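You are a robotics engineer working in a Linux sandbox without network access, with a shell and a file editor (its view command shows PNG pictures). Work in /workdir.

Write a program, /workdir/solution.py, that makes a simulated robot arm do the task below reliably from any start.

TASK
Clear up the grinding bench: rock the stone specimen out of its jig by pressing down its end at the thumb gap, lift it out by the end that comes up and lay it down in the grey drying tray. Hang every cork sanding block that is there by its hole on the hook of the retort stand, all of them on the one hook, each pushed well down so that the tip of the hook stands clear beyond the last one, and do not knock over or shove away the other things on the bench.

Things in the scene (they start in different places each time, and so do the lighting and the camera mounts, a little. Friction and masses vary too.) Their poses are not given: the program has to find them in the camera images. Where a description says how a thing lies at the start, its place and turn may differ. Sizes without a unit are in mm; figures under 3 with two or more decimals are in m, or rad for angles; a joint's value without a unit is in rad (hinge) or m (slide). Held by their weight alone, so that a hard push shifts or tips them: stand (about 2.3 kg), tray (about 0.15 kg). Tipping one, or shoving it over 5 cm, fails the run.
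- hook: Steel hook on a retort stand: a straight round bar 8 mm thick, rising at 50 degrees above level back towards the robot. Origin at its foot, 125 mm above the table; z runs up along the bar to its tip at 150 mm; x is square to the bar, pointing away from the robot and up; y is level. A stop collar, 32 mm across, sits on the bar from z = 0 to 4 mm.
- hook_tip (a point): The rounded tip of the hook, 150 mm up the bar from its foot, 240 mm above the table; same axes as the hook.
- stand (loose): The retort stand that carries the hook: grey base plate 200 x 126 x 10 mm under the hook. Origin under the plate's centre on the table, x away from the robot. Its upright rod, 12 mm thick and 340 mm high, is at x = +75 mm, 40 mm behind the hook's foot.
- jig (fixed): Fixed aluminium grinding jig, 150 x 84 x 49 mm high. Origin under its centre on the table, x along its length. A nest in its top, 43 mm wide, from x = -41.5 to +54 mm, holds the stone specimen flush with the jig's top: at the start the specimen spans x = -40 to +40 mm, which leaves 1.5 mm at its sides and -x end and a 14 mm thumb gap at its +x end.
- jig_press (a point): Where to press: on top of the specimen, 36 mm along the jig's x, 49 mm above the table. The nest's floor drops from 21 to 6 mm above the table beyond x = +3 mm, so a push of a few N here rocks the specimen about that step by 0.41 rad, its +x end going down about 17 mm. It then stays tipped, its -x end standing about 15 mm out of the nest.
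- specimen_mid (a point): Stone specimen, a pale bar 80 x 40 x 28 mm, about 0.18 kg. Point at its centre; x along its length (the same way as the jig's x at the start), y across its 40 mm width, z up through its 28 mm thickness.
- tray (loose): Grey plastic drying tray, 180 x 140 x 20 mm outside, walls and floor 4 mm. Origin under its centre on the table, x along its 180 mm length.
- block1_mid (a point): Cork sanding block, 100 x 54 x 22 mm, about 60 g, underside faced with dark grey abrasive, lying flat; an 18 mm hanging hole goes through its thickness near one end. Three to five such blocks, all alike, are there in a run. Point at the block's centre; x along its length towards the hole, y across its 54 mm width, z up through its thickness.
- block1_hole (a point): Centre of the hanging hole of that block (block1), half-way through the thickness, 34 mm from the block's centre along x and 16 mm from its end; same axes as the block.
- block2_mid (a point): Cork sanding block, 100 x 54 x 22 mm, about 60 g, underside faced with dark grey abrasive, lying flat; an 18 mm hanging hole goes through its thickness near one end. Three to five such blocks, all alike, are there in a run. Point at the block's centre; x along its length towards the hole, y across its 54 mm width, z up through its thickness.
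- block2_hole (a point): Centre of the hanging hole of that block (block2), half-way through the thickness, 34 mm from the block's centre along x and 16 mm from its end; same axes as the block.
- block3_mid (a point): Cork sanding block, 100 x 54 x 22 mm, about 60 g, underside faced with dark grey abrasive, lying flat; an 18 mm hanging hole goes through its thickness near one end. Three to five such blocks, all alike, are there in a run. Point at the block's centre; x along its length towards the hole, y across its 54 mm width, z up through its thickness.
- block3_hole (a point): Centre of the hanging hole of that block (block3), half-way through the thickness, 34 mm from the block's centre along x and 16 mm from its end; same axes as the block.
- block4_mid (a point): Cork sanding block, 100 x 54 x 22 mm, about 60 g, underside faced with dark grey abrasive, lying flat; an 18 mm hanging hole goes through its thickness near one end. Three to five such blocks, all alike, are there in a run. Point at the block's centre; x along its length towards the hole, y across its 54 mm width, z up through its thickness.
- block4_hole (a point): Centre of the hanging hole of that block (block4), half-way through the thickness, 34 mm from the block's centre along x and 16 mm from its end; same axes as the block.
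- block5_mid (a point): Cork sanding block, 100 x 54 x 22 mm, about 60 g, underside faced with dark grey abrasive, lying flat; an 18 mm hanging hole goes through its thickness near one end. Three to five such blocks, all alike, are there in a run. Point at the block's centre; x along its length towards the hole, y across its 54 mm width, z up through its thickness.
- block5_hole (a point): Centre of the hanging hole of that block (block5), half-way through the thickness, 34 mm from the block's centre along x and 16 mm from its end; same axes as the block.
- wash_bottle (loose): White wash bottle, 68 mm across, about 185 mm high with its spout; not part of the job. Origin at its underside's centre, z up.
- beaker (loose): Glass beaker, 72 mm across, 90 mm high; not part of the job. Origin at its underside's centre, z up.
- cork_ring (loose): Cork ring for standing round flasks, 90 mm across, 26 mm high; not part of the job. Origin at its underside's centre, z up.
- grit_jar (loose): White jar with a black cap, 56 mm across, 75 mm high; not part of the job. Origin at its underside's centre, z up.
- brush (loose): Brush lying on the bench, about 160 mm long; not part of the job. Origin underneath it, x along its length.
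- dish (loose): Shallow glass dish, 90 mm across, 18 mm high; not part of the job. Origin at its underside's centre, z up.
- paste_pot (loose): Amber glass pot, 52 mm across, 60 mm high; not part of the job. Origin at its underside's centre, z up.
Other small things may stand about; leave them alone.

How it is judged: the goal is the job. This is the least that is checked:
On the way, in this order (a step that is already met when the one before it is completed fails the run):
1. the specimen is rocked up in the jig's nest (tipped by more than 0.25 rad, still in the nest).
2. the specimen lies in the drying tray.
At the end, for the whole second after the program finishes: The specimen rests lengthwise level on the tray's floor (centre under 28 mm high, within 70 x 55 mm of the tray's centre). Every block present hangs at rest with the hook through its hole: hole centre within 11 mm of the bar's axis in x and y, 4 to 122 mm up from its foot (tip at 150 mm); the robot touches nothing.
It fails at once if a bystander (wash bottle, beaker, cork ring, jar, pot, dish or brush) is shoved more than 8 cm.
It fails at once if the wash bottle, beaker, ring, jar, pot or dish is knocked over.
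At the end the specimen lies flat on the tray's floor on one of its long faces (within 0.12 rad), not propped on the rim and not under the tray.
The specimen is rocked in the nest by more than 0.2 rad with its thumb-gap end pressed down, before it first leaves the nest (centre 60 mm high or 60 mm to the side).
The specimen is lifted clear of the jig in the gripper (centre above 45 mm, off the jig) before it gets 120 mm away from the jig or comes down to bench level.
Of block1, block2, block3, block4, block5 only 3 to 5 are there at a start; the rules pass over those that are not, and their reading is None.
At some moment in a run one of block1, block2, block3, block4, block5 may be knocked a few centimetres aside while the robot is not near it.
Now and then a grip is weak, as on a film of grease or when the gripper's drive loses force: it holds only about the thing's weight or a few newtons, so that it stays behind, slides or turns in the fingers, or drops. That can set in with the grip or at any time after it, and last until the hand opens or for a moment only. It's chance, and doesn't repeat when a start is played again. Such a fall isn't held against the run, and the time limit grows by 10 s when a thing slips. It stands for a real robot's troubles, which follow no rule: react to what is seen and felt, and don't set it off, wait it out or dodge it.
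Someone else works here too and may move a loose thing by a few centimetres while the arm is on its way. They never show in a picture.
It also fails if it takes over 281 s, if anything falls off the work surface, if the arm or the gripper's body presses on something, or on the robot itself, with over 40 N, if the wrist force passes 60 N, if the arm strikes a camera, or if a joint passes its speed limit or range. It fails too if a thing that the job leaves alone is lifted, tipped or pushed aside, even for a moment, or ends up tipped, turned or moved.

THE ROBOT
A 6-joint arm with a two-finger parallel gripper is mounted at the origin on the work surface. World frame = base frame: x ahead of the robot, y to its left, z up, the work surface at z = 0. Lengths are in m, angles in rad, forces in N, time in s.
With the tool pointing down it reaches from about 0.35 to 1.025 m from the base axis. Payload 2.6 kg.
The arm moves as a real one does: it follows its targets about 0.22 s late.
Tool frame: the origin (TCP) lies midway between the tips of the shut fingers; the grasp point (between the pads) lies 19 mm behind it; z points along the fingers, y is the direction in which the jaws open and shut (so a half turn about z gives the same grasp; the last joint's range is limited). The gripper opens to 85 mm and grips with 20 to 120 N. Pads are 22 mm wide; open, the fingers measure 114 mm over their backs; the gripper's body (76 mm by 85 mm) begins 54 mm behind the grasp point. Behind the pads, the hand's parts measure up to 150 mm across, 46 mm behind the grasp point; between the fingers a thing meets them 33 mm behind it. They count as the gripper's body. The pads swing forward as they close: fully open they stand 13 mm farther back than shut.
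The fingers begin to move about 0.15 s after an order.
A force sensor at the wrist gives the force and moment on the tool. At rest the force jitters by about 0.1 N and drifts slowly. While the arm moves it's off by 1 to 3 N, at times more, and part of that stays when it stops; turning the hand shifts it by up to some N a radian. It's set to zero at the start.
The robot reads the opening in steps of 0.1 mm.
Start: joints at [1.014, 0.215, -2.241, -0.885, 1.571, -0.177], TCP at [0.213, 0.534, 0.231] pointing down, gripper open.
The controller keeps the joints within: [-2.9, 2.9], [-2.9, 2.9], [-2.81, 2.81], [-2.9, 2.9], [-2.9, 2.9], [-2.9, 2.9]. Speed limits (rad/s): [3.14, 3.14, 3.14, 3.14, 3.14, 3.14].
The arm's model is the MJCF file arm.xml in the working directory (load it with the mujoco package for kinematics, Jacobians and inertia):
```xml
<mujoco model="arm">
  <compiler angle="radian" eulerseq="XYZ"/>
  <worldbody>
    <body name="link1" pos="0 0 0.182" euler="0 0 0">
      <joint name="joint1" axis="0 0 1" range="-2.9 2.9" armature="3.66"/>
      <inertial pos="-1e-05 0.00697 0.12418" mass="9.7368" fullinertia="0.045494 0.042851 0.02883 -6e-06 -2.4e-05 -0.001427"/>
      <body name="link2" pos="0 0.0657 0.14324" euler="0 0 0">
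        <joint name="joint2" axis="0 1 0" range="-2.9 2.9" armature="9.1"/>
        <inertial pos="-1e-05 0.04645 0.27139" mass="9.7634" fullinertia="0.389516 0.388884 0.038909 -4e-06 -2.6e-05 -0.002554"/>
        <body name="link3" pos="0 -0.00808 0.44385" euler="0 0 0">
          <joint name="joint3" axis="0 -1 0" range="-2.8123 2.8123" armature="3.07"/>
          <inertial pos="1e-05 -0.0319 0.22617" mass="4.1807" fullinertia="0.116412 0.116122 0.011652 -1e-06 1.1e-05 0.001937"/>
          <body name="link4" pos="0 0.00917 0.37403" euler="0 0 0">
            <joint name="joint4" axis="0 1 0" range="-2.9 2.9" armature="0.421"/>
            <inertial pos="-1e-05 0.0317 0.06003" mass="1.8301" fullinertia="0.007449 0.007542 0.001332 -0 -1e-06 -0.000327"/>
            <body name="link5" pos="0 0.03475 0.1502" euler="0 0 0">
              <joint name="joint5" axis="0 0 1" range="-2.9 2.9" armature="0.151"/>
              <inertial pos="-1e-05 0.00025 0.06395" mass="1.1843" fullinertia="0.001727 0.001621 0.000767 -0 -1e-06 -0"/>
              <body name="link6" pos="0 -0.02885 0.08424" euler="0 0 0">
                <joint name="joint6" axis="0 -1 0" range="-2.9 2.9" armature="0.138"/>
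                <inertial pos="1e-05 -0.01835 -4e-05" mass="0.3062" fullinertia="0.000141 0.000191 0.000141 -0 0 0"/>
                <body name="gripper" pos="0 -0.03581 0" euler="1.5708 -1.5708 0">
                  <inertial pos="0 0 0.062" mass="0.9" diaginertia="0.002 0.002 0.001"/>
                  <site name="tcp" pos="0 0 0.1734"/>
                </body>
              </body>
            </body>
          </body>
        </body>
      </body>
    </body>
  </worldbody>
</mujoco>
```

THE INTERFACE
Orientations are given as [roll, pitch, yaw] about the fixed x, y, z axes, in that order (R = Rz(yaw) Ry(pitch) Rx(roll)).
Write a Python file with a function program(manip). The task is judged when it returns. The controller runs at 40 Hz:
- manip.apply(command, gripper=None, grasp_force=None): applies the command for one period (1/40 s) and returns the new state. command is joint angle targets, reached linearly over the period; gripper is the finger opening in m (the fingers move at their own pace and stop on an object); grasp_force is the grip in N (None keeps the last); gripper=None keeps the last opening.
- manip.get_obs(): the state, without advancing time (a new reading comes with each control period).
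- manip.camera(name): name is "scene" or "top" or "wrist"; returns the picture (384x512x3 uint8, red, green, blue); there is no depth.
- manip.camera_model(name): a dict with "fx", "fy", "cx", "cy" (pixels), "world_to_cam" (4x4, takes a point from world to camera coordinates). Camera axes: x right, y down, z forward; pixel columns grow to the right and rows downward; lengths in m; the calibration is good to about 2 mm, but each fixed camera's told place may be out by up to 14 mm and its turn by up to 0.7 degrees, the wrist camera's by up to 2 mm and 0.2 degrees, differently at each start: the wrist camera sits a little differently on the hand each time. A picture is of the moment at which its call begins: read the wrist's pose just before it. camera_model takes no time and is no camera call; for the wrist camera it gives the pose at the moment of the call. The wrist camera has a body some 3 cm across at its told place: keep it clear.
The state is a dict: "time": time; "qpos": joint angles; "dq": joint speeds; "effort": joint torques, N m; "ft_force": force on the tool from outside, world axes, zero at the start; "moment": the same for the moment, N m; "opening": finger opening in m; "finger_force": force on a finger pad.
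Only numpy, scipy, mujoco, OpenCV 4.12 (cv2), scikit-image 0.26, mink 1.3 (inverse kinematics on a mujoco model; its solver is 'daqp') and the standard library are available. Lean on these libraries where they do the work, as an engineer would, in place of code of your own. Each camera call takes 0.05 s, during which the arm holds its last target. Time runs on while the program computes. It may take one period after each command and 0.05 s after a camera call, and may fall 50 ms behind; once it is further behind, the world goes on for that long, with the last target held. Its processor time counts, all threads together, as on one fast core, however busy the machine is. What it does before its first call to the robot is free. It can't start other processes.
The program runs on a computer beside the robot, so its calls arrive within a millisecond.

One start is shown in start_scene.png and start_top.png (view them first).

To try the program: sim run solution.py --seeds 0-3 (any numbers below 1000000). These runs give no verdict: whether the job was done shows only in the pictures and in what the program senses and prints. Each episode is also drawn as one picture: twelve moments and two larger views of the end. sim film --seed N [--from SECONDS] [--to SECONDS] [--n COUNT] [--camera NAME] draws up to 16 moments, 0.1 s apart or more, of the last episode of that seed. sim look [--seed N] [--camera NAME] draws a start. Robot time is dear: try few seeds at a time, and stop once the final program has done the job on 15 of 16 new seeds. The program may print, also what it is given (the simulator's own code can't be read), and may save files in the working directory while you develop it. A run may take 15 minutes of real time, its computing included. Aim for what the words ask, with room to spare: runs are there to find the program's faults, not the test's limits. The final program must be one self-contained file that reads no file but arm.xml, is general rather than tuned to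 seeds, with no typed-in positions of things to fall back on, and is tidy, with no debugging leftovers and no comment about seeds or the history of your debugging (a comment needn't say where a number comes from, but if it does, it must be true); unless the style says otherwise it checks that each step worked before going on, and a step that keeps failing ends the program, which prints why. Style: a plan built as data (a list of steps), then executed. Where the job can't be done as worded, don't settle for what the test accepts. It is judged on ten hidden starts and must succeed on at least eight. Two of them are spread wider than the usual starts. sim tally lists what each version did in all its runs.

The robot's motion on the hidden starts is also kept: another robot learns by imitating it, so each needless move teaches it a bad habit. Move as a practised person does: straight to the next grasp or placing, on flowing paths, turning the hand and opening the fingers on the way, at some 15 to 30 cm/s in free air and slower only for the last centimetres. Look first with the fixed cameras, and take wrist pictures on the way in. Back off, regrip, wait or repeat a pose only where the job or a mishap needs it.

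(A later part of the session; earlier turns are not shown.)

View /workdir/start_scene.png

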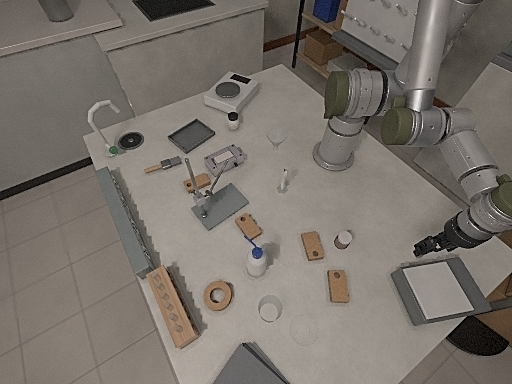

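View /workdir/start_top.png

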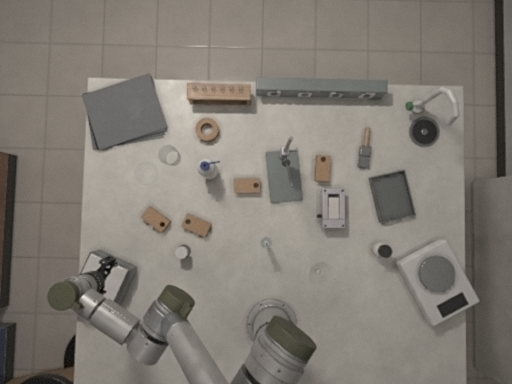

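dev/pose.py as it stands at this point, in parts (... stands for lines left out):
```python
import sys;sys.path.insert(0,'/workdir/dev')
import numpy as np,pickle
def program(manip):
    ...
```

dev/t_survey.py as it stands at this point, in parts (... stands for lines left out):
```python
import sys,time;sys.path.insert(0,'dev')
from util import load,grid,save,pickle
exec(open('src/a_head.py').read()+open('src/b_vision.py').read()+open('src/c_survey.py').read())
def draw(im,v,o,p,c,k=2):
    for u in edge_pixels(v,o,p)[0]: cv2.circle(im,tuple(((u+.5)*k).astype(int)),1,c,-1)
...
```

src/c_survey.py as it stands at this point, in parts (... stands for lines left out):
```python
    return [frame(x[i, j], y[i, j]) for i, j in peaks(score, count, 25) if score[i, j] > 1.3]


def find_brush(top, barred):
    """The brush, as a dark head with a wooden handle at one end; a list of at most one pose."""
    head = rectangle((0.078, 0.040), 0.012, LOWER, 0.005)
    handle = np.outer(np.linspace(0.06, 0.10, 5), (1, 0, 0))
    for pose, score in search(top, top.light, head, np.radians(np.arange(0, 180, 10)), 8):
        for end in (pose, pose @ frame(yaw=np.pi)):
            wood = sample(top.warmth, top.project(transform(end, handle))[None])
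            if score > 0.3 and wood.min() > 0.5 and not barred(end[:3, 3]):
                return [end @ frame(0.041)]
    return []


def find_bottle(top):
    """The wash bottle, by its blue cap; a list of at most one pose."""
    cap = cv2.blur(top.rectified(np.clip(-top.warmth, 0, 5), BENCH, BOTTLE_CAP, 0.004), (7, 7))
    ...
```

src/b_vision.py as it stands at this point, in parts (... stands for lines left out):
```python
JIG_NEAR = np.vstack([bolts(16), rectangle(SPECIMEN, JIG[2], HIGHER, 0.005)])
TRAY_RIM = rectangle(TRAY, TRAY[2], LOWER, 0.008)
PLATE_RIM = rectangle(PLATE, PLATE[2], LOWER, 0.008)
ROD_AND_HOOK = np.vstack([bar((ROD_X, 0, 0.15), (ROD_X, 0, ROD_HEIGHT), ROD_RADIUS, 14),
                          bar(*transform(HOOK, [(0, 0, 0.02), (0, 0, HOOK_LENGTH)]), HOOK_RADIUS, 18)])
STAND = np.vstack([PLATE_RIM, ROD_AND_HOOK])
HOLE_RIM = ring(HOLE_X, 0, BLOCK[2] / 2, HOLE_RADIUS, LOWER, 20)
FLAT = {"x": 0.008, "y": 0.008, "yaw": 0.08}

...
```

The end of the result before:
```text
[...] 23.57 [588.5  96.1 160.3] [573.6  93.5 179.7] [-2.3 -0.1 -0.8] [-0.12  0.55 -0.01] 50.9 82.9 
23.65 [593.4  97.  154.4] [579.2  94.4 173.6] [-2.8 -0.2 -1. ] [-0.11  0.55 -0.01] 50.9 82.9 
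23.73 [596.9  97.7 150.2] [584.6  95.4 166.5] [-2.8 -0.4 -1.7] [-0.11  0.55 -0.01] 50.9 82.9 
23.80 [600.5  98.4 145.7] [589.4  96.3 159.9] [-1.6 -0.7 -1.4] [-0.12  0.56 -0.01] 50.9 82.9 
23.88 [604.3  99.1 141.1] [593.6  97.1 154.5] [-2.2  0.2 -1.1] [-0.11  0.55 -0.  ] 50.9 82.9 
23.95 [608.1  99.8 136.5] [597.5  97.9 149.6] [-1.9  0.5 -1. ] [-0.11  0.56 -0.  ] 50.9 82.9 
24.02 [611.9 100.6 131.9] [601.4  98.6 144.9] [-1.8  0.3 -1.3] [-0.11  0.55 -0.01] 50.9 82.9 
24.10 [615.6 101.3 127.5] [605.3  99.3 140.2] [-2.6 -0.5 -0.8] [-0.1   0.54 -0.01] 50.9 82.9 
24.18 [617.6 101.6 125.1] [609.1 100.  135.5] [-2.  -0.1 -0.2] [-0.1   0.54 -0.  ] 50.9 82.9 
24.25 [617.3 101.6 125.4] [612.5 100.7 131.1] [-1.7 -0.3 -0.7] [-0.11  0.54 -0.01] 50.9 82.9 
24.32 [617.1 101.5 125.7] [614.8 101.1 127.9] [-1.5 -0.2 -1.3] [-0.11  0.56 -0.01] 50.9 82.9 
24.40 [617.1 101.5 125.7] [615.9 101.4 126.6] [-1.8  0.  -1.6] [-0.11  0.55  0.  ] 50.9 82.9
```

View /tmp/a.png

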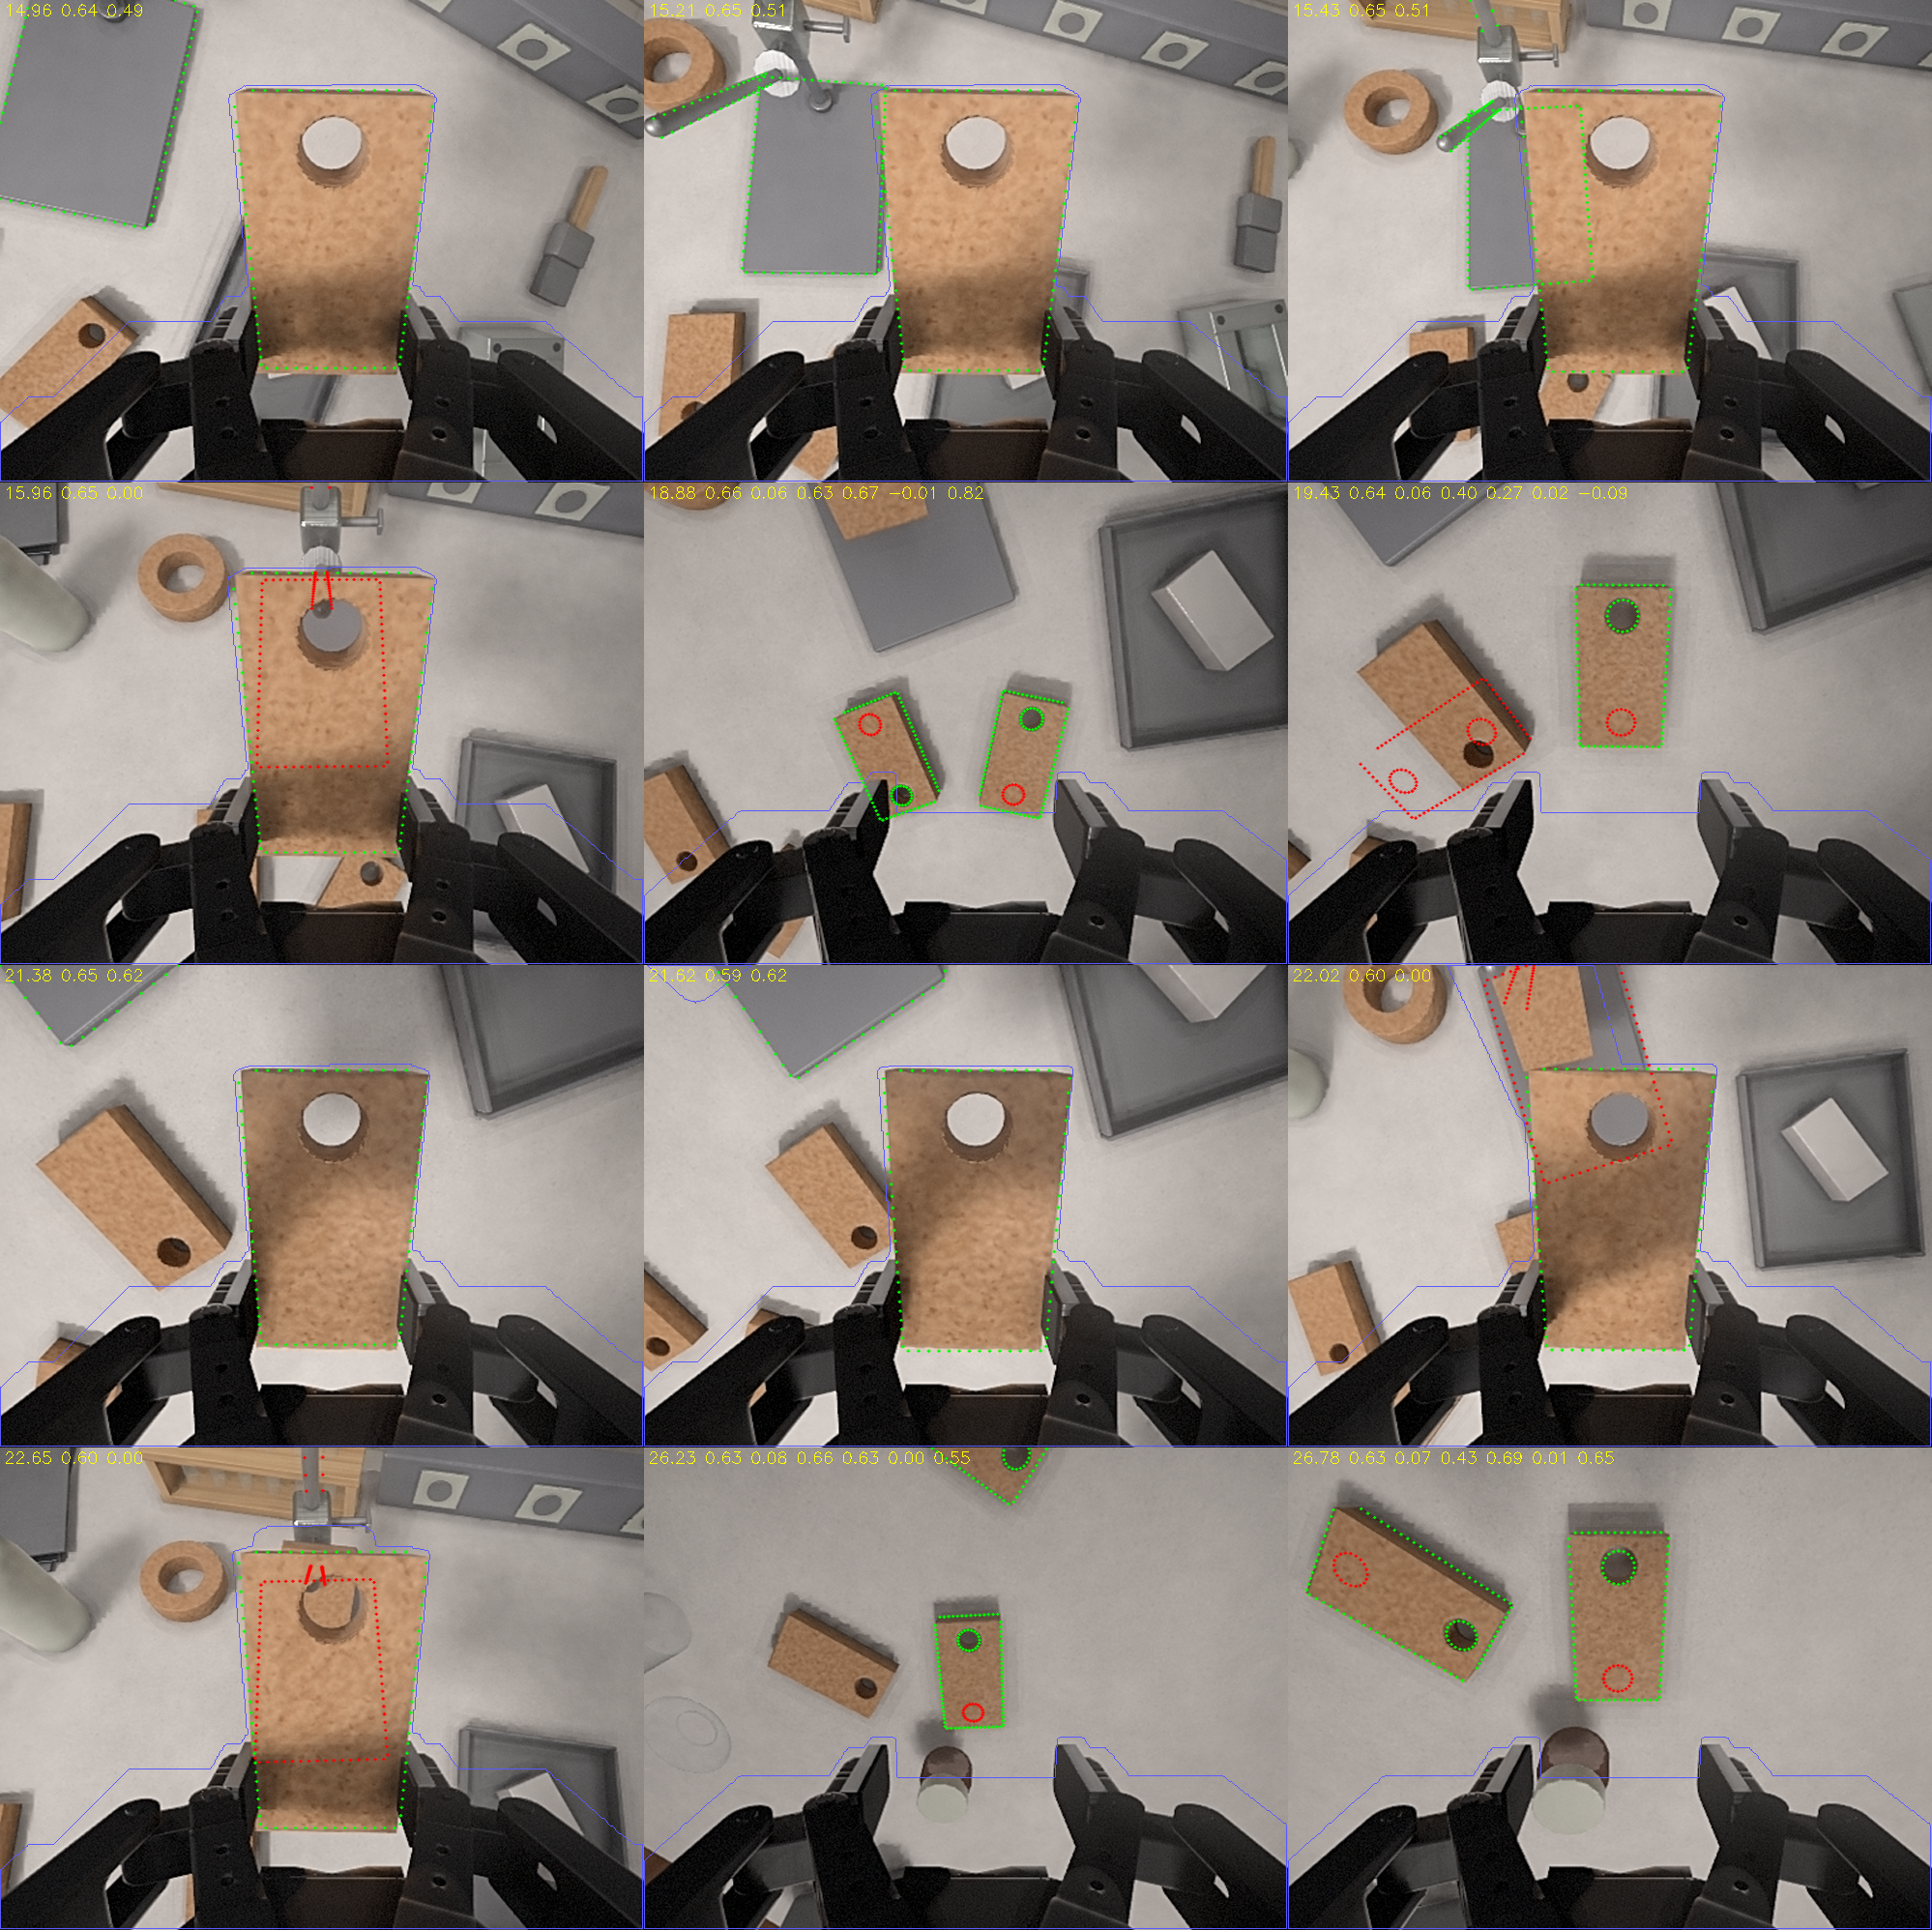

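```bash
cd /workdir; cat > dev/sub.py <<'E'
def sub(f,*pairs):
    f='/workdir/'+f;s=open(f).read()
    for a,b in zip(pairs[::2],pairs[1::2]):
        assert s.count(a)==1,(f,s.count(a),a); s=s.replace(a,b)
    open(f,'w').write(s)
def between(f,a,b,new):
    f='/workdir/'+f;s=open(f).read();i=s.index(a);j=s.index(b,i) if b else len(s)
    open(f,'w').write(s[:i]+new+s[j:])
E
cat > /tmp/e.py <<'E'
import sys;sys.path.insert(0,'/workdir/dev')
from sub import *
between('src/c_survey.py','def find_brush','def find_bottle','''def find_brush(top, barred):
    """The brush, as a wooden handle with a dark head at one end; a list of at most one pose."""
    handle, head = rectangle((0.085, 0.018), 0.012, HIGHER, 0.004), rectangle((0.078, 0.040), 0.012, LOWER, 0.005)
    found = []
    for pose, score in search(top, top.warmth, handle, np.radians(np.arange(0, 180, 10)), 10):
        if not barred(pose[:3, 3]) and top.rectified(top.cork, around(pose, 0.04), 0.012, 0.004).mean() < 0.25:
            for end in (pose, pose @ frame(yaw=np.pi)):
                end, darkness = fit(top, top.light, head, end @ frame(0.08), {"x": 0.02, "y": 0.003, "yaw": 0.1})
                found.append((score * darkness, end @ frame(-0.041)))
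    return [pose for score, pose in sorted(found, key=lambda item: -item[0])[:1] if score > 0.06]


''')
sub('src/b_vision.py','''ROD_AND_HOOK = np.vstack([bar((ROD_X, 0, 0.15), (ROD_X, 0, ROD_HEIGHT), ROD_RADIUS, 14),
                          bar(*transform(HOOK, [(0, 0, 0.02), (0, 0, HOOK_LENGTH)]), HOOK_RADIUS, 18)])
STAND = np.vstack([PLATE_RIM, ROD_AND_HOOK])
''','''HOOK_BAR = bar(*transform(HOOK, [(0, 0, 0.02), (0, 0, HOOK_LENGTH)]), HOOK_RADIUS, 26)
HOOK_TIP = np.array([[*transform(HOOK, (0, 0, HOOK_LENGTH - HOOK_RADIUS)), *HOOK[:3, :3] @ (np.cos(a), np.sin(a), 0),
                      HOOK_RADIUS, DIFFERENT] for a in np.radians(np.arange(0, 360, 20))])
STAND = np.vstack([PLATE_RIM, HOOK_BAR, bar((ROD_X, 0, 0.15), (ROD_X, 0, ROD_HEIGHT), ROD_RADIUS, 14)])
STAND_NEAR = np.vstack([STAND, HOOK_TIP])
''')
sub('src/d_arm.py','ARM, HAND = 1, 2              ','ARM, HAND, WRIST = 1, 2, 4    ',
'(0, -0.045, 0.374), 0.045, ARM, HAND)','(0, -0.045, 0.374), 0.040, ARM, HAND | WRIST)',
'(0, -0.065, 0.084), 0.050, ARM, 0)','(0, -0.065, 0.084), 0.050, ARM | WRIST, 0)',
'JOINT_LIMITS = np.array([2.85, 2.85, 2.76, 2.50, 2.85, 2.86])','JOINT_LIMITS = np.array([2.88, 2.88, 2.79, 2.88, 2.88, 2.885])\nPLANNING_LIMITS = JOINT_LIMITS - [0.1, 0.1, 0.05, 0.2, 0.1, 0.035]       # leaves room for corrections',
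'def joints(self, postures):','def joints(self, postures, limits=JOINT_LIMITS):',
'<= JOINT_LIMITS) and np.all(bend > 0.4)','<= limits) and np.all(bend > 0.3)')
sub('src/e_motion.py','joints = arm.joints(wrapped) if np.abs(wrapped[:, 5]).max() < np.pi else None','joints = arm.joints(wrapped, PLANNING_LIMITS) if np.abs(wrapped[:, 5]).max() < np.pi else None',
'''    ends = np.array([way_out[-1], way_in[0]])
    end_gaps = np.array([arm.gap(joints) for joints in arm.joints(ends)])
''','''    ends = np.array([way_out[-1], way_in[0]])
    end_gaps = np.array([arm.gap(joints) for joints in arm.joints(ends)])
    limits = np.maximum(PLANNING_LIMITS + 0.02, np.abs(arm.joints(ends)).max(axis=0) + 1e-6)
''','joints = arm.joints(curve)','joints = arm.joints(curve, limits)',
'''def descent(goal, slow, creep=0.012):''','''def descent(goal, slow, creep=0.012, start=HOVER):''',
'drop = max(HOVER - goal[2, 3], 0.04)','drop = max(start - goal[2, 3], creep + 0.004)',
'''        self.way_out = []
        before = self.resting_force.copy()
''','''        self.way_out = []
        before = self.resting_force.copy()
        move.touched = False
''')
sub('src/e_motion.py','        move.touched = False\n','',
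'''    def stop(self, move):
        move.brake()
        self.follow(move)
''','''    def abandon(self, move, why):
        """Bring a move to a smooth stop and fail the step."""
        move.brake()
        self.follow(move)
        raise Failed(why)

    def correct(self, move, poses):
        if not move.correct(poses):
            self.abandon(move, "the corrected move is out of reach")
''','''                self.stop(move)
                raise Failed("it slipped out of the fingers")''','''                self.abandon(move, "it slipped out of the fingers")''',
'''        if joints is None:
            raise Failed("the corrected move is out of reach")
''','',
'''    def sampled(self, postures):
        joints = self.arm.joints(postures)
''','''    def sampled(self, joints):
''','self.targets = self.sampled(postures)','self.targets = self.sampled(arm.joints(postures))',
'''ending in corrected poses."""''','''ending in corrected poses; False if the arm cannot."""''',
'''        change = self.sampled(self.postures(goal)) - self.targets
''','''        joints = self.arm.joints(self.postures(goal))
        if joints is None:
            return False
        goal.joints = joints[-len(poses):]
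        change = self.sampled(joints) - self.targets
''','''        self.goal = goal

''','''        self.goal = goal
        return True

''','''        self.targets = resample(self.targets, self.tick - 1 + np.cumsum(np.linspace(1, 0, 12)))''','''        self.targets = resample(self.targets, self.tick - 1 + np.cumsum(np.linspace(1, 0, 10)))''',
'''                self.halt()
                raise Failed("the hand met something")''','''                self.halt()
                self.way_out = [(0.02 * (force - self.resting_force) / np.linalg.norm(force - self.resting_force), 0.1)]
                raise Failed("the hand met something")''',
'''        rest = self.posture
''','''        height = track.poses[-1, 2, 3]
        if rise and height < 0.08:
            track = track.then((0.085 - height) * UP, 0.25)
        rest = self.posture
''','def leaving(self):','def leaving(self, rise):','''    def plan(self, goals):''','''    def plan(self, goals, rise=True):''','way_out, speeds = self.leaving()','way_out, speeds = self.leaving(rise)',
'"""Postures and speeds along the way out."""','"""Postures and speeds along the way out; with rise, it leads up clear of the things on the bench."""')
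between('src/e_motion.py','    def local(','    def follow','''    def leave(self):
        """Take the way out and stop."""
        postures, speeds = self.leaving(rise=True)
        if len(postures) > 1:
            self.follow(Move(self.arm, postures, speeds))
        self.settle()

''')
E
python /tmp/e.py
cat > src/f_job.py <<'E'

# ---------------------------------------------------------------- what is known about the bench

@dataclass(eq=False)
class Block:
    pose: np.ndarray                        # z is up whichever face is up
    overturned: bool = False


class Bench:
    """Poses of everything on the bench, kept up to date from the cameras."""

    def __init__(self, robot):
        top, scene = robot.look("top"), robot.look("scene")
        self.blocks = [Block(pose) for pose in find_blocks(top)]
        self.tray = find_tray(top)
        self.stand, offset = find_stand(top, scene, [self.tray])
        self.jig = find_jig(top, [self.tray, self.stand])
        self.bystanders = find_bystanders(top, scene, offset, self.footprints())
        self.camera = frame(*scene.eye)
        self.stand_in_scene = fit(scene, scene.light, STAND, shifted(self.stand, offset), FLAT)[0]
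        self.top_offset = np.zeros(3)       # from where the top camera puts things to where they are
        self.hook_seen = False              # whether the wrist camera has fixed the hook where it now is
        self.block_count = len(self.blocks)
        self.hung = []                      # height on the hook of each block there
        self.stack_loose = False            # whether the last block hung may have stuck short of its place
        self.carried = None                 # the block in the hand
        self.in_hand = None                 # pose in the tool frame of what is carried
        self.vacated = []                   # poses from which blocks have been taken
        self.specimen = "flat"              # flat or tipped in the nest, lost, or its pose and upright size

    def footprints(self):
        return [(self.tray, TRAY), (self.stand, PLATE), (self.jig, JIG)] + [(b.pose, BLOCK) for b in self.blocks]

    def floor(self, pose):
        """Height of what a thing at this pose would rest on."""
        supports = ((self.jig, JIG, JIG[2]), (self.stand, PLATE, PLATE[2]), (self.tray, TRAY, TRAY_FLOOR))
        return next((height for at, size, height in supports if covers([(at, size)], 0)(pose[:3, 3])), 0.0)

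    def on_hook(self, height, twist=0.0):
        """Pose of a block with its hole so far up the hook, turned about it."""
        return self.stand @ HOOK @ frame(z=height, yaw=twist) @ frame(-HOLE_X)

    def things(self, without=()):
        """The obstacles, less some kinds or some blocks."""
        things = {"stand": [self.stand], "jig": [self.jig], "tray": [self.tray], "camera": [self.camera],
                  "block": [block.pose for block in self.blocks if block not in without],
                  "hung": [self.on_hook(height) for height in self.hung], **self.bystanders}
        return {name: poses for name, poses in things.items() if name not in without}

    def shift_all(self, offset):
        """Correct the top camera's error, as found by a close look at one thing."""
        self.top_offset += offset
        self.stand, self.tray, self.jig = [shifted(pose, offset) for pose in (self.stand, self.tray, self.jig)]
        for block in self.blocks:
            block.pose = shifted(block.pose, offset)
        self.bystanders = {name: [shifted(pose, offset) for pose in poses] for name, poses in self.bystanders.items()}

    def look_down(self, robot):
        """A top picture, with that camera's error taken out."""
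        top = robot.look("top")
        top.from_world = top.from_world @ frame(*-self.top_offset)
        return top

    def stand_moved(self, robot):
        """Follow the stand with the scene camera; True if it is no longer where it was."""
        scene = robot.look("scene")
        scene.hidden |= cv2.dilate((scene.cork > 0.5).astype(np.uint8), np.ones((5, 5), np.uint8))
        was = self.stand_in_scene
        near, staying = fit(scene, scene.light, STAND, was, {"x": 0.002, "y": 0.002, "yaw": 0.01})
        far, going = fit(scene, scene.light, STAND, was, {"x": 0.045, "y": 0.045, "yaw": 0.25})
        print("     scene", (near - was)[:2, 3].round(4), round(staying, 2), (far - was)[:2, 3].round(4), round(going, 2))
        if going < max(staying + 0.05, 0.3):
            return False
        self.stand, self.stand_in_scene, self.hook_seen = self.stand @ inv(was) @ far, far, False
        return True

    def update_blocks(self, view, found):
        """Take in the blocks found in a picture; keep those known that it could not have shown."""
        stack = self.stand @ frame(-0.01), np.array([0.10, 0.05])
        found = [b for b in found if not (self.hung and covers([stack], 0)(view.on_plane(
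            view.project(b.pose[:3, 3]), 0.14)))]
        for block in self.blocks:
            shown = view.sees(view.project(transform(block.pose, box_corners(BLOCK / 2)))).all()
            if not shown and all(distance(block.pose, other.pose) > 0.05 for other in found):
                found.append(block)
        self.blocks = found


def ranked(robot, options):
    """Goals in order of cost, from (extra cost, goal) pairs; a narrow clearance counts against a goal."""
    start, costs = robot.posture, []
    for extra, goal in options:
        gap = min(robot.arm.gap(joints) for joints in goal.joints[::-3])
        costs.append((extra + effort(start, goal.postures[0]) + cramped(gap), goal))
    return [goal for _, goal in sorted(costs, key=lambda item: item[0])]


def cramped(gap):
    return 400 * max(0.014 - gap, 0) + 20 * (gap < 0)


def look_at(robot, bench, spot, height):
    """A wrist picture of a spot on the bench, from above and with the hand open."""
    robot.release(0.085)
    robot.arm.arrange(bench.things(), 0.085)
    poses = [frame(*spot[:2], z, yaw=yaw) @ frame(-0.02) @ POINT_DOWN
             for yaw in np.radians(np.arange(0, 360, 30)) for z in (height, height + 0.08, height + 0.16)]
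    robot.follow(robot.plan(ranked(robot, [(8 * pose[2, 3], goal) for pose in poses
                                           for goal in goals_for(robot.arm, Track.at(pose), [1])])))
    robot.settle()
    return robot.look("wrist")


def topple(robot, bench, pose, size):
    """Push over a box that stands on a narrow face; its y axis is its thinnest."""
    robot.release(0.0)
    robot.arm.arrange(bench.things(without=["tray"]), 0.0)
    options = []
    for side, yaw in itertools.product((1, -1), (0, np.pi)):
        way = side * pose[:3, 1]
        start = shifted(pose @ frame(z=size[2] / 2 - 0.014, yaw=yaw) @ POINT_DOWN, -(size[1] / 2 + 0.022) * way)
        landing = shifted(pose, (size[1] + size[2]) / 2 * way)
        track = descent(start, 0.08).then((0.016 + 0.75 * size[1]) * way, 0.05)
        crowd = min([distance(landing, other) for name, poses in bench.things(without=["tray"]).items()
                     for other in poses] + [0.15])
        options += [(-40 * crowd, goal) for goal in goals_for(robot.arm, track, [1])]
    robot.follow(robot.plan(ranked(robot, options)), touch=(UP, 6))
    robot.settle()


# ---------------------------------------------------------------- the specimen

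PRESS = frame(0.035, 0, JIG[2] - 0.009)
PRESS_SLIDE = 0.005                         # the pressed spot swings this far towards the thumb gap
FLUSH = frame(z=JIG[2] - SPECIMEN[2] / 2)
TIPPED = NEST_STEP @ frame(pitch=ROCK_ANGLE) @ inv(NEST_STEP) @ FLUSH
PINCH = frame(-0.018, 0, JIG[2] + 0.0015 - setback(SPECIMEN[1]))
SPECIMEN_TOP = rectangle(SPECIMEN, SPECIMEN[2] / 2, HIGHER, 0.004)
SPECIMEN_OPENING, SPECIMEN_FORCE = 0.056, 80


def sight_jig(view, guess):
    yaws = np.arctan2(guess[1, 0], guess[0, 0]) + np.radians([-6, -3, 0, 3, 6])
    jig, score = search(view, view.light, JIG_NEAR, yaws, 2, around(guess, 0.12), 0.002)[0]
    ends = [jig, jig @ frame(yaw=np.pi)]
    return ends[np.argmax([fit(view, view.light, JIG_FAR, end, {"x": 0.001})[1] for end in ends])], score


def sight_specimen(view, bench, spot):
    """Where the specimen is: 'flat' or 'tipped' in the nest, or its pose and upright size, or 'lost'."""
    found = [(fit(view, view.light, SPECIMEN_TOP, bench.jig @ place, {"x": 0.005, "y": 0.002, "z": 0.002})[1] + 0.1, name)
             for name, place in (("flat", FLUSH), ("tipped", TIPPED))]
    for size in (SPECIMEN, SPECIMEN[[0, 2, 1]], SPECIMEN[[1, 2, 0]]):
        for floor in (0.002, JIG[2]):
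            outline = rectangle(size, floor + size[2], HIGHER, 0.004)
            for pose, _ in search(view, view.light, outline, np.radians(np.arange(0, 180, 10)), 3,
                                  around(frame(*spot), 0.2), 0.003):
                if abs(bench.floor(pose) - floor) < 0.01:
                    pose = shifted(pose, (bench.floor(pose) + size[2] / 2) * UP)
                    top = rectangle(size, size[2] / 2, HIGHER, 0.004)
                    pose, score = fit(view, view.light, top, pose, {"x": 0.003, "y": 0.003, "z": 0.004, "yaw": 0.05})
                    whole = view.sees(edge_pixels(view, top, pose)[0]).mean()
                    found.append((score * whole * (0.85 if size[2] > size[0] else 1), (pose, size)))
    score, where = max(found, key=lambda item: item[0])
    print("     specimen", sorted([round(s, 2) for s, _ in found])[::-1][:5], where)
    return where if score > 0.3 else "lost"


def recover_specimen(robot, bench):
    """Find the specimen after it has slipped, and lay it over if it stands on end."""
    spot = robot.pose[:3, 3]
    for height in (0.16, 0.26, 0.16):
        bench.specimen = sight_specimen(look_at(robot, bench, spot, height), bench, spot)
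        if bench.specimen in ("flat", "tipped"):
            return
        if bench.specimen != "lost":
            pose, size = bench.specimen
            if size[2] < size[0]:
                return
            topple(robot, bench, pose, size)
            bench.specimen, spot = "lost", pose[:3, 3]
    raise Failed("the specimen is nowhere to be seen")


def rock_specimen(robot, bench):
    """Press the specimen's end at the thumb gap with the shut fingertips."""
    if bench.specimen == "lost":
        recover_specimen(robot, bench)
    if bench.specimen != "flat":
        return
    robot.step(gripper=0.0)
    robot.arm.arrange(bench.things(without=["jig"]), SPECIMEN_OPENING)
    slide = PRESS_SLIDE * bench.jig[:3, 0]
    options = []
    for yaw in (0, np.pi):
        above = shifted(bench.jig @ PRESS @ frame(yaw=yaw) @ POINT_DOWN, 0.012 * UP - slide)
        track = descent(above, 0.06).then(slide - 0.012 * UP, 0.035)
        options += [(yaw / 2, goal) for goal in goals_for(robot.arm, track, [1])]
    move = robot.plan(ranked(robot, options))

    robot.follow(move, until=0.19)
    jig, score = sight_jig(robot.look("wrist"), bench.jig)
    if score > 0.3 and distance(jig, bench.jig) < 0.045:
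        aim = bench.jig
        bench.shift_all(jig[:3, 3] - aim[:3, 3])
        bench.jig = jig
        if turn(jig, aim) > 0.3:
            robot.abandon(move, "the jig's thumb gap is at its other end")
        robot.correct(move, jig @ inv(aim) @ move.goal.track.poses)
    robot.follow(move, until=0.075)
    view = robot.look("wrist")
    jig, score = fit(view, view.light, JIG_NEAR, bench.jig, {"x": 0.005, "y": 0.005, "yaw": 0.04})
    if score < 0.3:
        robot.abandon(move, "the jig is not under the hand")
    robot.correct(move, jig @ inv(bench.jig) @ move.goal.track.poses)
    bench.jig = jig
    blocked = robot.follow(move, touch=(UP, 15))
    robot.settle(0.002)
    if blocked and robot.pose[2, 3] > JIG[2] - 0.005:
        raise Failed("the specimen did not give way")
    bench.specimen = "tipped"


def grip_specimen(robot, bench):
    """Grip the specimen by its raised end or, if it has fallen out of the nest, by its middle."""
    if bench.specimen == "tipped":
        pose, size, grasp = bench.jig @ TIPPED, SPECIMEN, bench.jig @ PINCH
    else:
        pose, size = bench.specimen
        grasp = pose @ frame(z=size[2] / 2 - 0.018)
    pressing = robot.pose[2, 3] < JIG[2]
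    robot.way_out = [(0.016 * UP, 0.15)] if pressing else []
    robot.arm.arrange(bench.things(without=["jig", "tray"]), SPECIMEN_OPENING)
    tracks = [descent(grasp @ frame(yaw=yaw) @ POINT_DOWN, 0.06, start=JIG[2] + 0.016 if pressing else HOVER)
              for yaw in (0, np.pi)]
    move = robot.plan(ranked(robot, [(0, goal) for track in tracks for goal in goals_for(robot.arm, track, [1])]),
                      rise=not pressing)
    bench.specimen = "lost"
    robot.follow(move, until=move.left[0] - 0.004)
    robot.step(gripper=SPECIMEN_OPENING)
    if robot.follow(move, touch=(UP, 8)):
        raise Failed("the fingers landed on something")
    robot.settle()
    robot.step(gripper=0.0, grasp_force=SPECIMEN_FORCE)
    robot.grip(size[1], SPECIMEN_FORCE)
    bench.in_hand = inv(robot.pose) @ pose
    bench.carried_size = size
    robot.way_out = [(0.035 * UP, 0.10), (0.030 * UP, 0.2)]


def lay_in_tray(robot, bench):
    """Carry the specimen to the tray, levelling it on the way, and set it down."""
    robot.arm.arrange(bench.things(without=["tray"]), SPECIMEN_OPENING)
    size = bench.carried_size
    options = []
    for yaw in np.radians(np.arange(0, 360, 30)):
        rest = bench.tray @ frame(z=TRAY_FLOOR + size[2] / 2, yaw=yaw)
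        track = descent(shifted(rest, 0.005 * UP) @ inv(bench.in_hand), 0.06).then(-0.008 * UP, 0.025)
        options += [(abs(np.sin(yaw)), goal) for goal in goals_for(robot.arm, track, [1])]
    move = robot.plan(ranked(robot, options))

    for until in (0.17, 0.09):
        robot.follow(move, until=until)
        view = robot.look("wrist")
        view.hide(transform(robot.pose @ bench.in_hand, box_corners(size / 2)), 5)
        tray, score = fit(view, view.light, TRAY_RIM, bench.tray, {"x": 0.05, "y": 0.05, "yaw": 0.2})
        if score > 0.3:
            robot.correct(move, frame(*(tray - bench.tray)[:3, 3]) @ move.goal.track.poses)
            bench.tray = tray
    robot.follow(move, touch=(UP, 3.5))
    robot.settle()
    rest = move.goal.track.poses[-1] @ bench.in_hand
    rest[2, 3] = TRAY_FLOOR + size[2] / 2
    robot.release(SPECIMEN_OPENING)
    robot.await_opening(0.048)
    view = robot.look("wrist")
    top = rectangle(size, size[2] / 2, HIGHER, 0.004)
    rest, score = fit(view, view.light, top, rest, FLAT)
    print("     laid", round(score, 2), (inv(bench.tray) @ rest)[:3, 3].round(3))
    if score < 0.45 or not lies_in_tray(bench, rest, size):
        recover_specimen(robot, bench)
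        if bench.specimen in ("flat", "tipped") or not lies_in_tray(bench, *bench.specimen):
            raise Failed("the specimen does not lie flat in the tray")


def lies_in_tray(bench, pose, size):
    return covers([(bench.tray, TRAY)], -0.004)(transform(pose, box_corners(size / 2))).all()


# ---------------------------------------------------------------- the blocks

BLOCK_OPENING, BLOCK_FORCE, TAMP_OPENING = 0.065, 70, 0.036
ENTRY = HOOK_LENGTH + BLOCK[2] / 2 + 0.016  # height on the hook from which a block is slid on
WELL_DOWN = 0.068                           # the first blocks may be let go here: the next ones push them on
GRIPS = [                                   # distance from the hole, lean away from it, cost
    (0.068, -0.17, 0.0), (0.064, -0.10, 0.0), (0.055, 0.0, 0.1), (0.052, 0.26, 0.0), (0.070, 0.0, 0.3),
    (0.034, 0.0, 0.3), (0.020, -0.17, 0.5), (0.034, 0.35, 0.5)]
TAMP = frame(HOLE_X, 0, BLOCK[2] / 2 + 0.007, pitch=-0.75) @ POINT_DOWN


def grip_pose(back, lean, depth=0.0035):
    """The tool's pose on a block, camera towards the hole, fingertips so far short of the underside."""
    z = depth - BLOCK[2] / 2 + 0.011 * abs(np.sin(lean)) - setback(BLOCK[1])
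    return frame(HOLE_X - back, 0, z, pitch=-lean) @ POINT_DOWN


def hook_goals(robot, bench, grip, below, opening=BLOCK_OPENING):
    """(cost, goal) pairs for sliding a block in a grip down onto so many others, as far as the hand has room."""
    arm = robot.arm
    arm.arrange(bench.things(without=["hung"]), opening)
    seat = COLLAR + BLOCK[2] * (below + 0.5)
    heights = np.linspace(ENTRY, seat - 0.006, int((ENTRY - seat) / 0.006))
    speeds = np.select([heights > HOOK_LENGTH + 0.002, heights < seat + 0.008,
                        heights < max(bench.hung, default=0) + 0.035], [0.04, 0.025, 0.08], 0.12)
    least = np.searchsorted(-heights, -max(seat - 0.005, WELL_DOWN)) + 1
    for wrist, twists in ((1, (0, -25, 25, -50, 50)), (-1, (0, -12, 12, -24, 24, -36, 36))):
        unwind = 1 - 0.65 * smoothstep((0.135 - heights) / 0.05) * (wrist > 0)
        for twist in np.radians(twists):
            poses = np.array([bench.on_hook(h, twist * share) @ grip for h, share in zip(heights, unwind)])
            for goal in goals_for(arm, Track(poses[:least], speeds[:least]), [wrist]):
                if goal.joints[0, 2] < -2.70 or any(arm.gap(joints) < 0.008 for joints in goal.joints[::-4]):
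                    continue
                for deeper in goals_for(arm, Track(poses, speeds), [wrist]):
                    count = least + sum(1 for _ in itertools.takewhile(
                        lambda joints: arm.gap(joints) > 0.012, deeper.joints[least:]))
                    goal = Goal(Track(poses[:count], speeds[:count]), wrist, deeper.postures[:count], deeper.joints[:count])
                yield 1.5 * abs(twist) + 0.024 * (len(poses) - len(goal.joints)) + 2.5 * (wrist < 0), goal


def from_the_side(arm, options):
    """The same goals, entered on a curve from either side so that the wrist camera sees the hook past the block."""
    s = np.linspace(1, 0, 8)[:-1]
    for cost, goal in options:
        entry = goal.track.poses[0]
        for side in (1, -1):
            curve = [shifted(entry, side * 0.075 * k * k * entry[:3, 1] + 0.006 * k * UP) for k in s]
            track = Track(np.array([*curve, *goal.track.poses]), np.r_[0.06 + 0.14 * s, goal.track.speeds])
            for longer in goals_for(arm, track, [goal.wrist]):
                if arm.gap(longer.joints[0]) > 0.012:
                    yield cost, longer


def pick_options(robot, bench):
    """(cost, block, opening, goal) for each way to pick a block such that it can then be hung."""
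    arm, start = robot.arm, robot.posture
    grips = [(back, lean, cost, list(hook_goals(robot, bench, grip_pose(back, lean), len(bench.hung))))
             for back, lean, cost in GRIPS]
    for block, skew in itertools.product(bench.blocks, (0, -0.16, 0.16, -0.32, 0.32)):
        if skew and abs(arm.postures([block.pose @ POINT_DOWN], 1)[0, 5]) < 2.7:
            continue                        # a skewed grip is only for blocks beyond joint 6's range
        opening = BLOCK_OPENING + 0.03 * abs(skew)
        arm.arrange(bench.things(without=[block]), opening)
        for (back, lean, cost, hangs), depth in itertools.product(grips, (0.0035, 0.009)):
            pose = block.pose @ grip_pose(back, lean, depth)
            pose[:3, :3] = frame(yaw=skew)[:3, :3] @ pose[:3, :3]
            for goal in goals_for(arm, descent(pose, 0.08, 0.025)) if hangs else ():
                gap = min(arm.gap(joints) for joints in goal.joints[::-3])
                onward = min(extra + effort(goal.postures[0], hang.postures[0]) for extra, hang in hangs)
                travel = np.linalg.norm(goal.postures[0, :3] - hangs[0][1].postures[0, :3]) / SPEED
                yield (cost + 100 * depth + 5 * abs(skew) + cramped(gap) + effort(start, goal.postures[0])
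                       + onward - (1.5 if bench.hook_seen else 2.5) * travel), block, opening, goal


def sight_held(robot, bench, view):
    """The carried block's pose in the hand, or None if it has slid or turned there."""
    guess = robot.pose @ bench.in_hand
    pose, score = fit(view, view.warmth, silhouette(BLOCK, guess, view), guess, {"x": 0.005, "y": 0.004, "z": 0.005})
    x, y, z = (inv(guess) @ pose)[:3, 3]
    print("     held", np.round([x, y, z], 4), round(score, 2))
    return bench.in_hand @ frame(x, y) if score > 0.4 and abs(z) < 0.0045 and abs(x) < 0.006 else None


def pick_block(robot, bench):
    """Grip the handiest block by its sides."""
    if robot.held_width:
        return
    top = bench.look_down(robot)
    bench.update_blocks(top, [Block(pose) for pose in find_blocks(top)])
    if not bench.blocks:
        view = robot.look("wrist")
        bench.update_blocks(view, [Block(pose) for pose in find_blocks(view)])
    options = sorted(pick_options(robot, bench), key=lambda option: option[0])
    robot.arm.arrange(bench.things(), BLOCK_OPENING)
    move = robot.plan([goal for *_, goal in options[:6]])
    _, block, opening, _ = next(option for option in options if option[3] is move.goal)
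    robot.await_opening(min(robot.opening, 0.060))
    robot.follow(move, until=move.left[0] - 0.04)
    robot.release(opening)

    sightings = 0
    for until in (0.19, 0.085):
        robot.follow(move, until=until)
        seen = find_blocks(robot.look("wrist"), around(block.pose, 0.14))
        others = [other.pose for other in bench.blocks if other is not block]
        seen = [pose for pose in seen if all(distance(pose, other) > 0.03 for other in others)]
        pose = min(seen, key=lambda pose: distance(pose, block.pose), default=None)
        if pose is not None:
            aim, block.pose = block.pose, pose
            sightings += 1
            print("     block", (pose - aim)[:3, 3].round(4), round(turn(pose, aim), 3))
            if turn(pose, aim) > 0.5:
                robot.abandon(move, "the block has been moved")
            robot.correct(move, pose @ inv(aim) @ move.goal.track.poses)
            if distance(pose, aim) > 0.015:
                robot.arm.arrange(bench.things(without=[block]), opening)
                if min(robot.arm.gap(joints) for joints in move.goal.joints[::-3]) < 0.005:
                    robot.abandon(move, "the block has been moved close to something")
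    if not sightings:
        bench.blocks.remove(block)
        robot.abandon(move, "the block is not under the hand")
    if robot.follow(move, touch=(UP, 8)):
        raise Failed("the fingers landed on something")
    robot.settle(0.003)
    held = inv(robot.pose) @ block.pose
    robot.step(gripper=0.0, grasp_force=BLOCK_FORCE)
    bench.stand_moved(robot)
    robot.grip(BLOCK[1], BLOCK_FORCE)
    bench.in_hand = frame(held[0, 3], 0, held[2, 3], pitch=np.arctan2(-held[2, 0], held[0, 0])) @ POINT_DOWN
    bench.blocks.remove(block)
    bench.carried = block
    bench.vacated.append(block.pose)


def hole_height(robot, bench):
    return (inv(bench.stand @ HOOK) @ robot.pose @ bench.in_hand @ frame(HOLE_X))[2, 3]


def sight_hook(robot, bench, view):
    """The stand's pose from a wrist picture, or None if the hook's tip is not in plain view."""
    view.hide(transform(robot.pose @ bench.in_hand, box_corners(BLOCK / 2)), 3)
    if not view.sees(edge_pixels(view, HOOK_TIP, bench.stand)[0]).all():
        return None
    bare = (transform(inv(HOOK), STAND_NEAR[:, :3])[:, 2] > max(bench.hung, default=0) + 0.015) & (STAND_NEAR[:, 6] != 0)
    cork = cv2.dilate(view.cork, np.ones((15, 15), np.uint8))
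    plain = sample(cork, edge_pixels(view, STAND_NEAR, bench.stand)[0][None])[0] < 0.5
    outline = STAND_NEAR[bare | plain]
    reach = 0.006 if bench.hook_seen else 0.025
    stand, score = fit(view, view.light, outline, bench.stand, {"x": reach, "y": reach, "yaw": 2 * reach})
    bar = fit(view, view.light, STAND_NEAR[bare], stand, {"x": 0.0003})[1]
    print("     hook", ((stand - bench.stand) @ HOOK @ frame(z=.15))[:3, 3].round(4), round(score, 2), round(bar, 2))
    return stand if score > 0.35 and bar > 0.3 else None


def hang_block(robot, bench):
    """Thread the block onto the hook and push it down."""
    options = list(hook_goals(robot, bench, inv(bench.in_hand), len(bench.hung)))
    if not bench.hook_seen:
        options = list(from_the_side(robot.arm, options))
    robot.arm.arrange(bench.things(), BLOCK[1], bench.in_hand)
    start = robot.posture
    move = robot.plan([goal for _, goal in sorted(options, key=lambda o: o[0] + effort(start, o[1].postures[0]))][:6])
    axis = (bench.stand @ HOOK)[:3, 2]
    slide = ENTRY - (inv(bench.stand @ HOOK) @ move.goal.track.poses[-1] @ bench.in_hand @ frame(HOLE_X))[2, 3]
    entry = move.left_at(np.argmin(np.abs(move.goal.track.speeds - 0.04)))

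    for before in (0.11, 0.055):
        robot.follow(move, until=entry + before)
        view = robot.look("wrist")
        held = sight_held(robot, bench, view)
        if held is None:
            robot.abandon(move, "the block has shifted in the fingers")
        stand = sight_hook(robot, bench, view)
        if stand is None:
            stand = bench.stand
        else:
            bench.hook_seen = True
        robot.correct(move, stand @ inv(bench.stand) @ move.goal.track.poses @ bench.in_hand @ inv(held))
        bench.stand, bench.in_hand = stand, held
    robot.follow(move, until=entry + 0.012)
    if bench.stand_moved(robot) or not bench.hook_seen:
        robot.abandon(move, "the hook is not where it was expected")

    try:
        if robot.follow(move, until=entry - 0.036, touch=(axis, 4)):
            bench.hook_seen = False
            raise Failed("the hook missed the hole")
        robot.follow(move, touch=(axis, 8))
    except Failed:
        if robot.held_width or hole_height(robot, bench) > HOOK_LENGTH - 0.005:
            robot.way_out = [(max(ENTRY - hole_height(robot, bench), 0.01) * axis, 0.1)]
            raise
    robot.settle(0.002)
    height = hole_height(robot, bench)
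    view = robot.look("wrist")
    stuck = not robot.held_width or sight_held(robot, bench, view) is None
    seat = COLLAR + BLOCK[2] * (len(bench.hung) + 0.5)
    print("     hung", round(height, 4), round(seat, 4), stuck, robot.wrist, robot.target.round(2))
    bench.stack_loose = stuck or height > max(seat + 0.005, WELL_DOWN + 0.003)
    bench.hung = [min(h, height - BLOCK[2] * (len(bench.hung) - k)) for k, h in enumerate(bench.hung)] + [height]
    robot.release(BLOCK_OPENING)
    bench.carried = None
    robot.way_out = [(0.045 * axis, 0.2)]


def withdraw(robot, bench):
    robot.await_opening(BLOCK_OPENING)
    robot.way_out.append((0.06 * UP, 0.2))
    robot.leave()
    robot.look("wrist"), robot.look("top"), robot.look("scene")


# ---------------------------------------------------------------- the plan

@dataclass
class Step:
    name: str
    run: object
    back: int = 0                           # how many steps to go back when it fails
    tries: int = 5


def make_plan(bench):
    plan = [Step("rock the specimen", rock_specimen),
            Step("grip the specimen", grip_specimen, back=1),
            Step("lay the specimen in the tray", lay_in_tray, back=2)]
    for number in range(1, bench.block_count + 1):
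        plan += [Step(f"pick block {number}", pick_block), Step(f"hang block {number}", hang_block, back=1)]
    return plan + [Step("withdraw", withdraw)]


def execute(plan, robot, bench):
    index = 0
    while index < len(plan):
        step = plan[index]
        try:
            print(round(robot.state["time"], 2), step.name)
            step.run(robot, bench)
            index += 1
        except Failed as why:
            step.tries -= 1
            print(f"{robot.state['time']:.1f} s, {step.name}: {why}")
            if step.tries == 0:
                print(f"Giving up: cannot {step.name}.")
                return
            index -= step.back
    print(f"Done: the specimen is in the tray and {len(bench.hung)} blocks are on the hook.")


def program(manip):
    arm = Arm()
    robot = Robot(manip, arm)
    try:
        bench = Bench(robot)
    except Failed as why:
        print(f"Giving up: {why}.")
        return
    execute(make_plan(bench), robot, bench)
E
cat > /tmp/e.py <<'E'
import sys;sys.path.insert(0,'/workdir/dev')
from sub import *
sub('src/e_motion.py','''        self.left = along[-1] - np.interp(self.progress, np.arange(len(along)), along)
        self.tick = 0
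''','''        self.remaining = along[-1] - along
        self.left = np.interp(self.progress, np.arange(len(along)), self.remaining)
        self.tick = 0

    def left_at(self, index):
        """The length that is left at one of the goal's poses."""
        return self.remaining[index - len(self.goal.postures)]
''','''        self.held_width = None
        self.step(gripper=opening)''','''        self.held_width, self.opening = None, opening
        self.step(gripper=opening)''','''        self.held_width = None
        self.way_out = [] ''','''        self.opening, self.held_width = 0.0, None
        self.way_out = [] ''')
sub('src/f_job.py','''    slide = ENTRY - (inv(bench.stand @ HOOK) @ move.goal.track.poses[-1] @ bench.in_hand @ frame(HOLE_X))[2, 3]
''','')
E
python /tmp/e.py; sh dev/go.sh 1 2
```

```text
seed 1: ran (36.11 s, 1.78 s of it while the program computed)
  peaks (forces smoothed over 0.04 s; joint_speed as a share of its limit): {'wrist_N': 12.73, 'joint_speed': 0.63}
  printed:
    0.05 rock the specimen
    5.72 grip the specimen
    7.12 lay the specimen in the tray
         laid 0.76 [0.005 0.002 0.018]
    10.12 pick block 1
    12.5 s, pick block 1: the block is not under the hand
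    12.48 pick block 1
         block [-0.0002  0.0064  0.    ] 0.015
         block [-0.0001  0.0002  0.    ] 0.0
         scene [-0.0004 -0.0006] 0.68 [-0.0002 -0.0004] 0.68
    16.31 hang block 1
         held [ 0.0011  0.0014 -0.0001] 0.65
         hook [0.002  0.0067 0.    ] 0.45 0.43
         held [0.0003 0.0001 0.0008] 0.54
         hook [ 0.0005 -0.0002 -0.    ] 0.48 0.48
         scene [0. 0.] 0.67 [0. 0.] 0.67
         held [-0.0004 -0.0003  0.0001] 0.63
         hung 0.0646 0.015 False 1 [-0.05  1.03 -2.37 -2.42  1.7  -0.2 ]
    20.36 pick block 2
         block [ 0.0011 -0.001   0.    ] 0.008
         scene [-0.0001  0.0005] 0.7 [-0.0001  0.0003] 0.7
    23.94 hang block 2
         held [0.0016 0.0012 0.0012] 0.63
         held [0.0001 0.0005 0.0029] 0.55
         hook [ 0.0006  0.0001 -0.    ] 0.6 0.62
         scene [-0.0001  0.0005] 0.69 [-0.0001  0.0003] 0.69
         held [-0.0001 -0.0006  0.0007] 0.59
         hung 0.0662 0.037 False 1 [-0.05  0.96 -2.39 -2.29  1.7  -0.22]
    28.14 pick block 3
         block [0.0012 0.0057 0.    ] 0.015
         block [-0.0002 -0.0002  0.    ] 0.003
         scene [-0.0001  0.0005] 0.65 [-0.0001  0.0006] 0.65
    31.78 hang block 3
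         held [-0.0011  0.0023 -0.0069] 0.59
    33.6 s, hang block 3: the block has shifted in the fingers
    33.61 pick block 3
    33.61 hang block 3
         held [-0.0008  0.0022 -0.0069] 0.57
    33.9 s, hang block 3: the block has shifted in the fingers
    33.91 pick block 3
    33.91 hang block 3
         held [-0.0006  0.0023 -0.0069] 0.53
    34.2 s, hang block 3: the block has shifted in the fingers
    34.21 pick block 3
    34.21 hang block 3
         held [-0.0004  0.0022 -0.007 ] 0.51
    34.5 s, hang block 3: the block has shifted in the fingers
    34.51 pick block 3
    34.51 hang block 3
         held [-0.0005  0.0022 -0.0069] 0.53
    34.8 s, hang block 3: the block has shifted in the fingers
    Giving up: cannot hang block 3.
seed 1 drawn, picture: /workdir/pics/film_29_1.png
1 run
seed 2: ran (20.3 s, 0.95 s of it while the program computed)
  peaks (forces smoothed over 0.04 s; joint_speed as a share of its limit): {'wrist_N': 14.19, 'joint_speed': 0.64}; upsets: ['tray was moved 19 mm at 9.2 s']
  printed:
    0.05 rock the specimen
    6.11 grip the specimen
    7.56 lay the specimen in the tray
         laid 0.78 [-0.005 -0.002  0.018]
    10.58 pick block 1
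         block [-0.0014  0.0006  0.    ] 0.008
         block [-0.0002  0.0013  0.    ] 0.0
         scene [-0.0003 -0.0015] 0.58 [-0.0093 -0.0554] 0.42
    14.95 hang block 1
         held [-0.0025  0.001  -0.007 ] 0.56
    17.8 s, hang block 1: the block has shifted in the fingers
    17.8 pick block 1
    17.8 hang block 1
         held [-0.0029  0.0008 -0.007 ] 0.59
    18.1 s, hang block 1: the block has shifted in the fingers
    18.1 pick block 1
    18.1 hang block 1
         held [-0.0033  0.0006 -0.007 ] 0.59
    18.4 s, hang block 1: the block has shifted in the fingers
    18.4 pick block 1
    18.4 hang block 1
         held [-0.0033  0.0006 -0.0069] 0.59
    18.7 s, hang block 1: the block has shifted in the fingers
    18.7 pick block 1
    18.7 hang block 1
         held [-0.0029  0.0006 -0.0069] 0.58
    19.0 s, hang block 1: the block has shifted in the fingers
    Giving up: cannot hang block 1.
seed 2 drawn, picture: /workdir/pics/film_30_2.png
1 run
```

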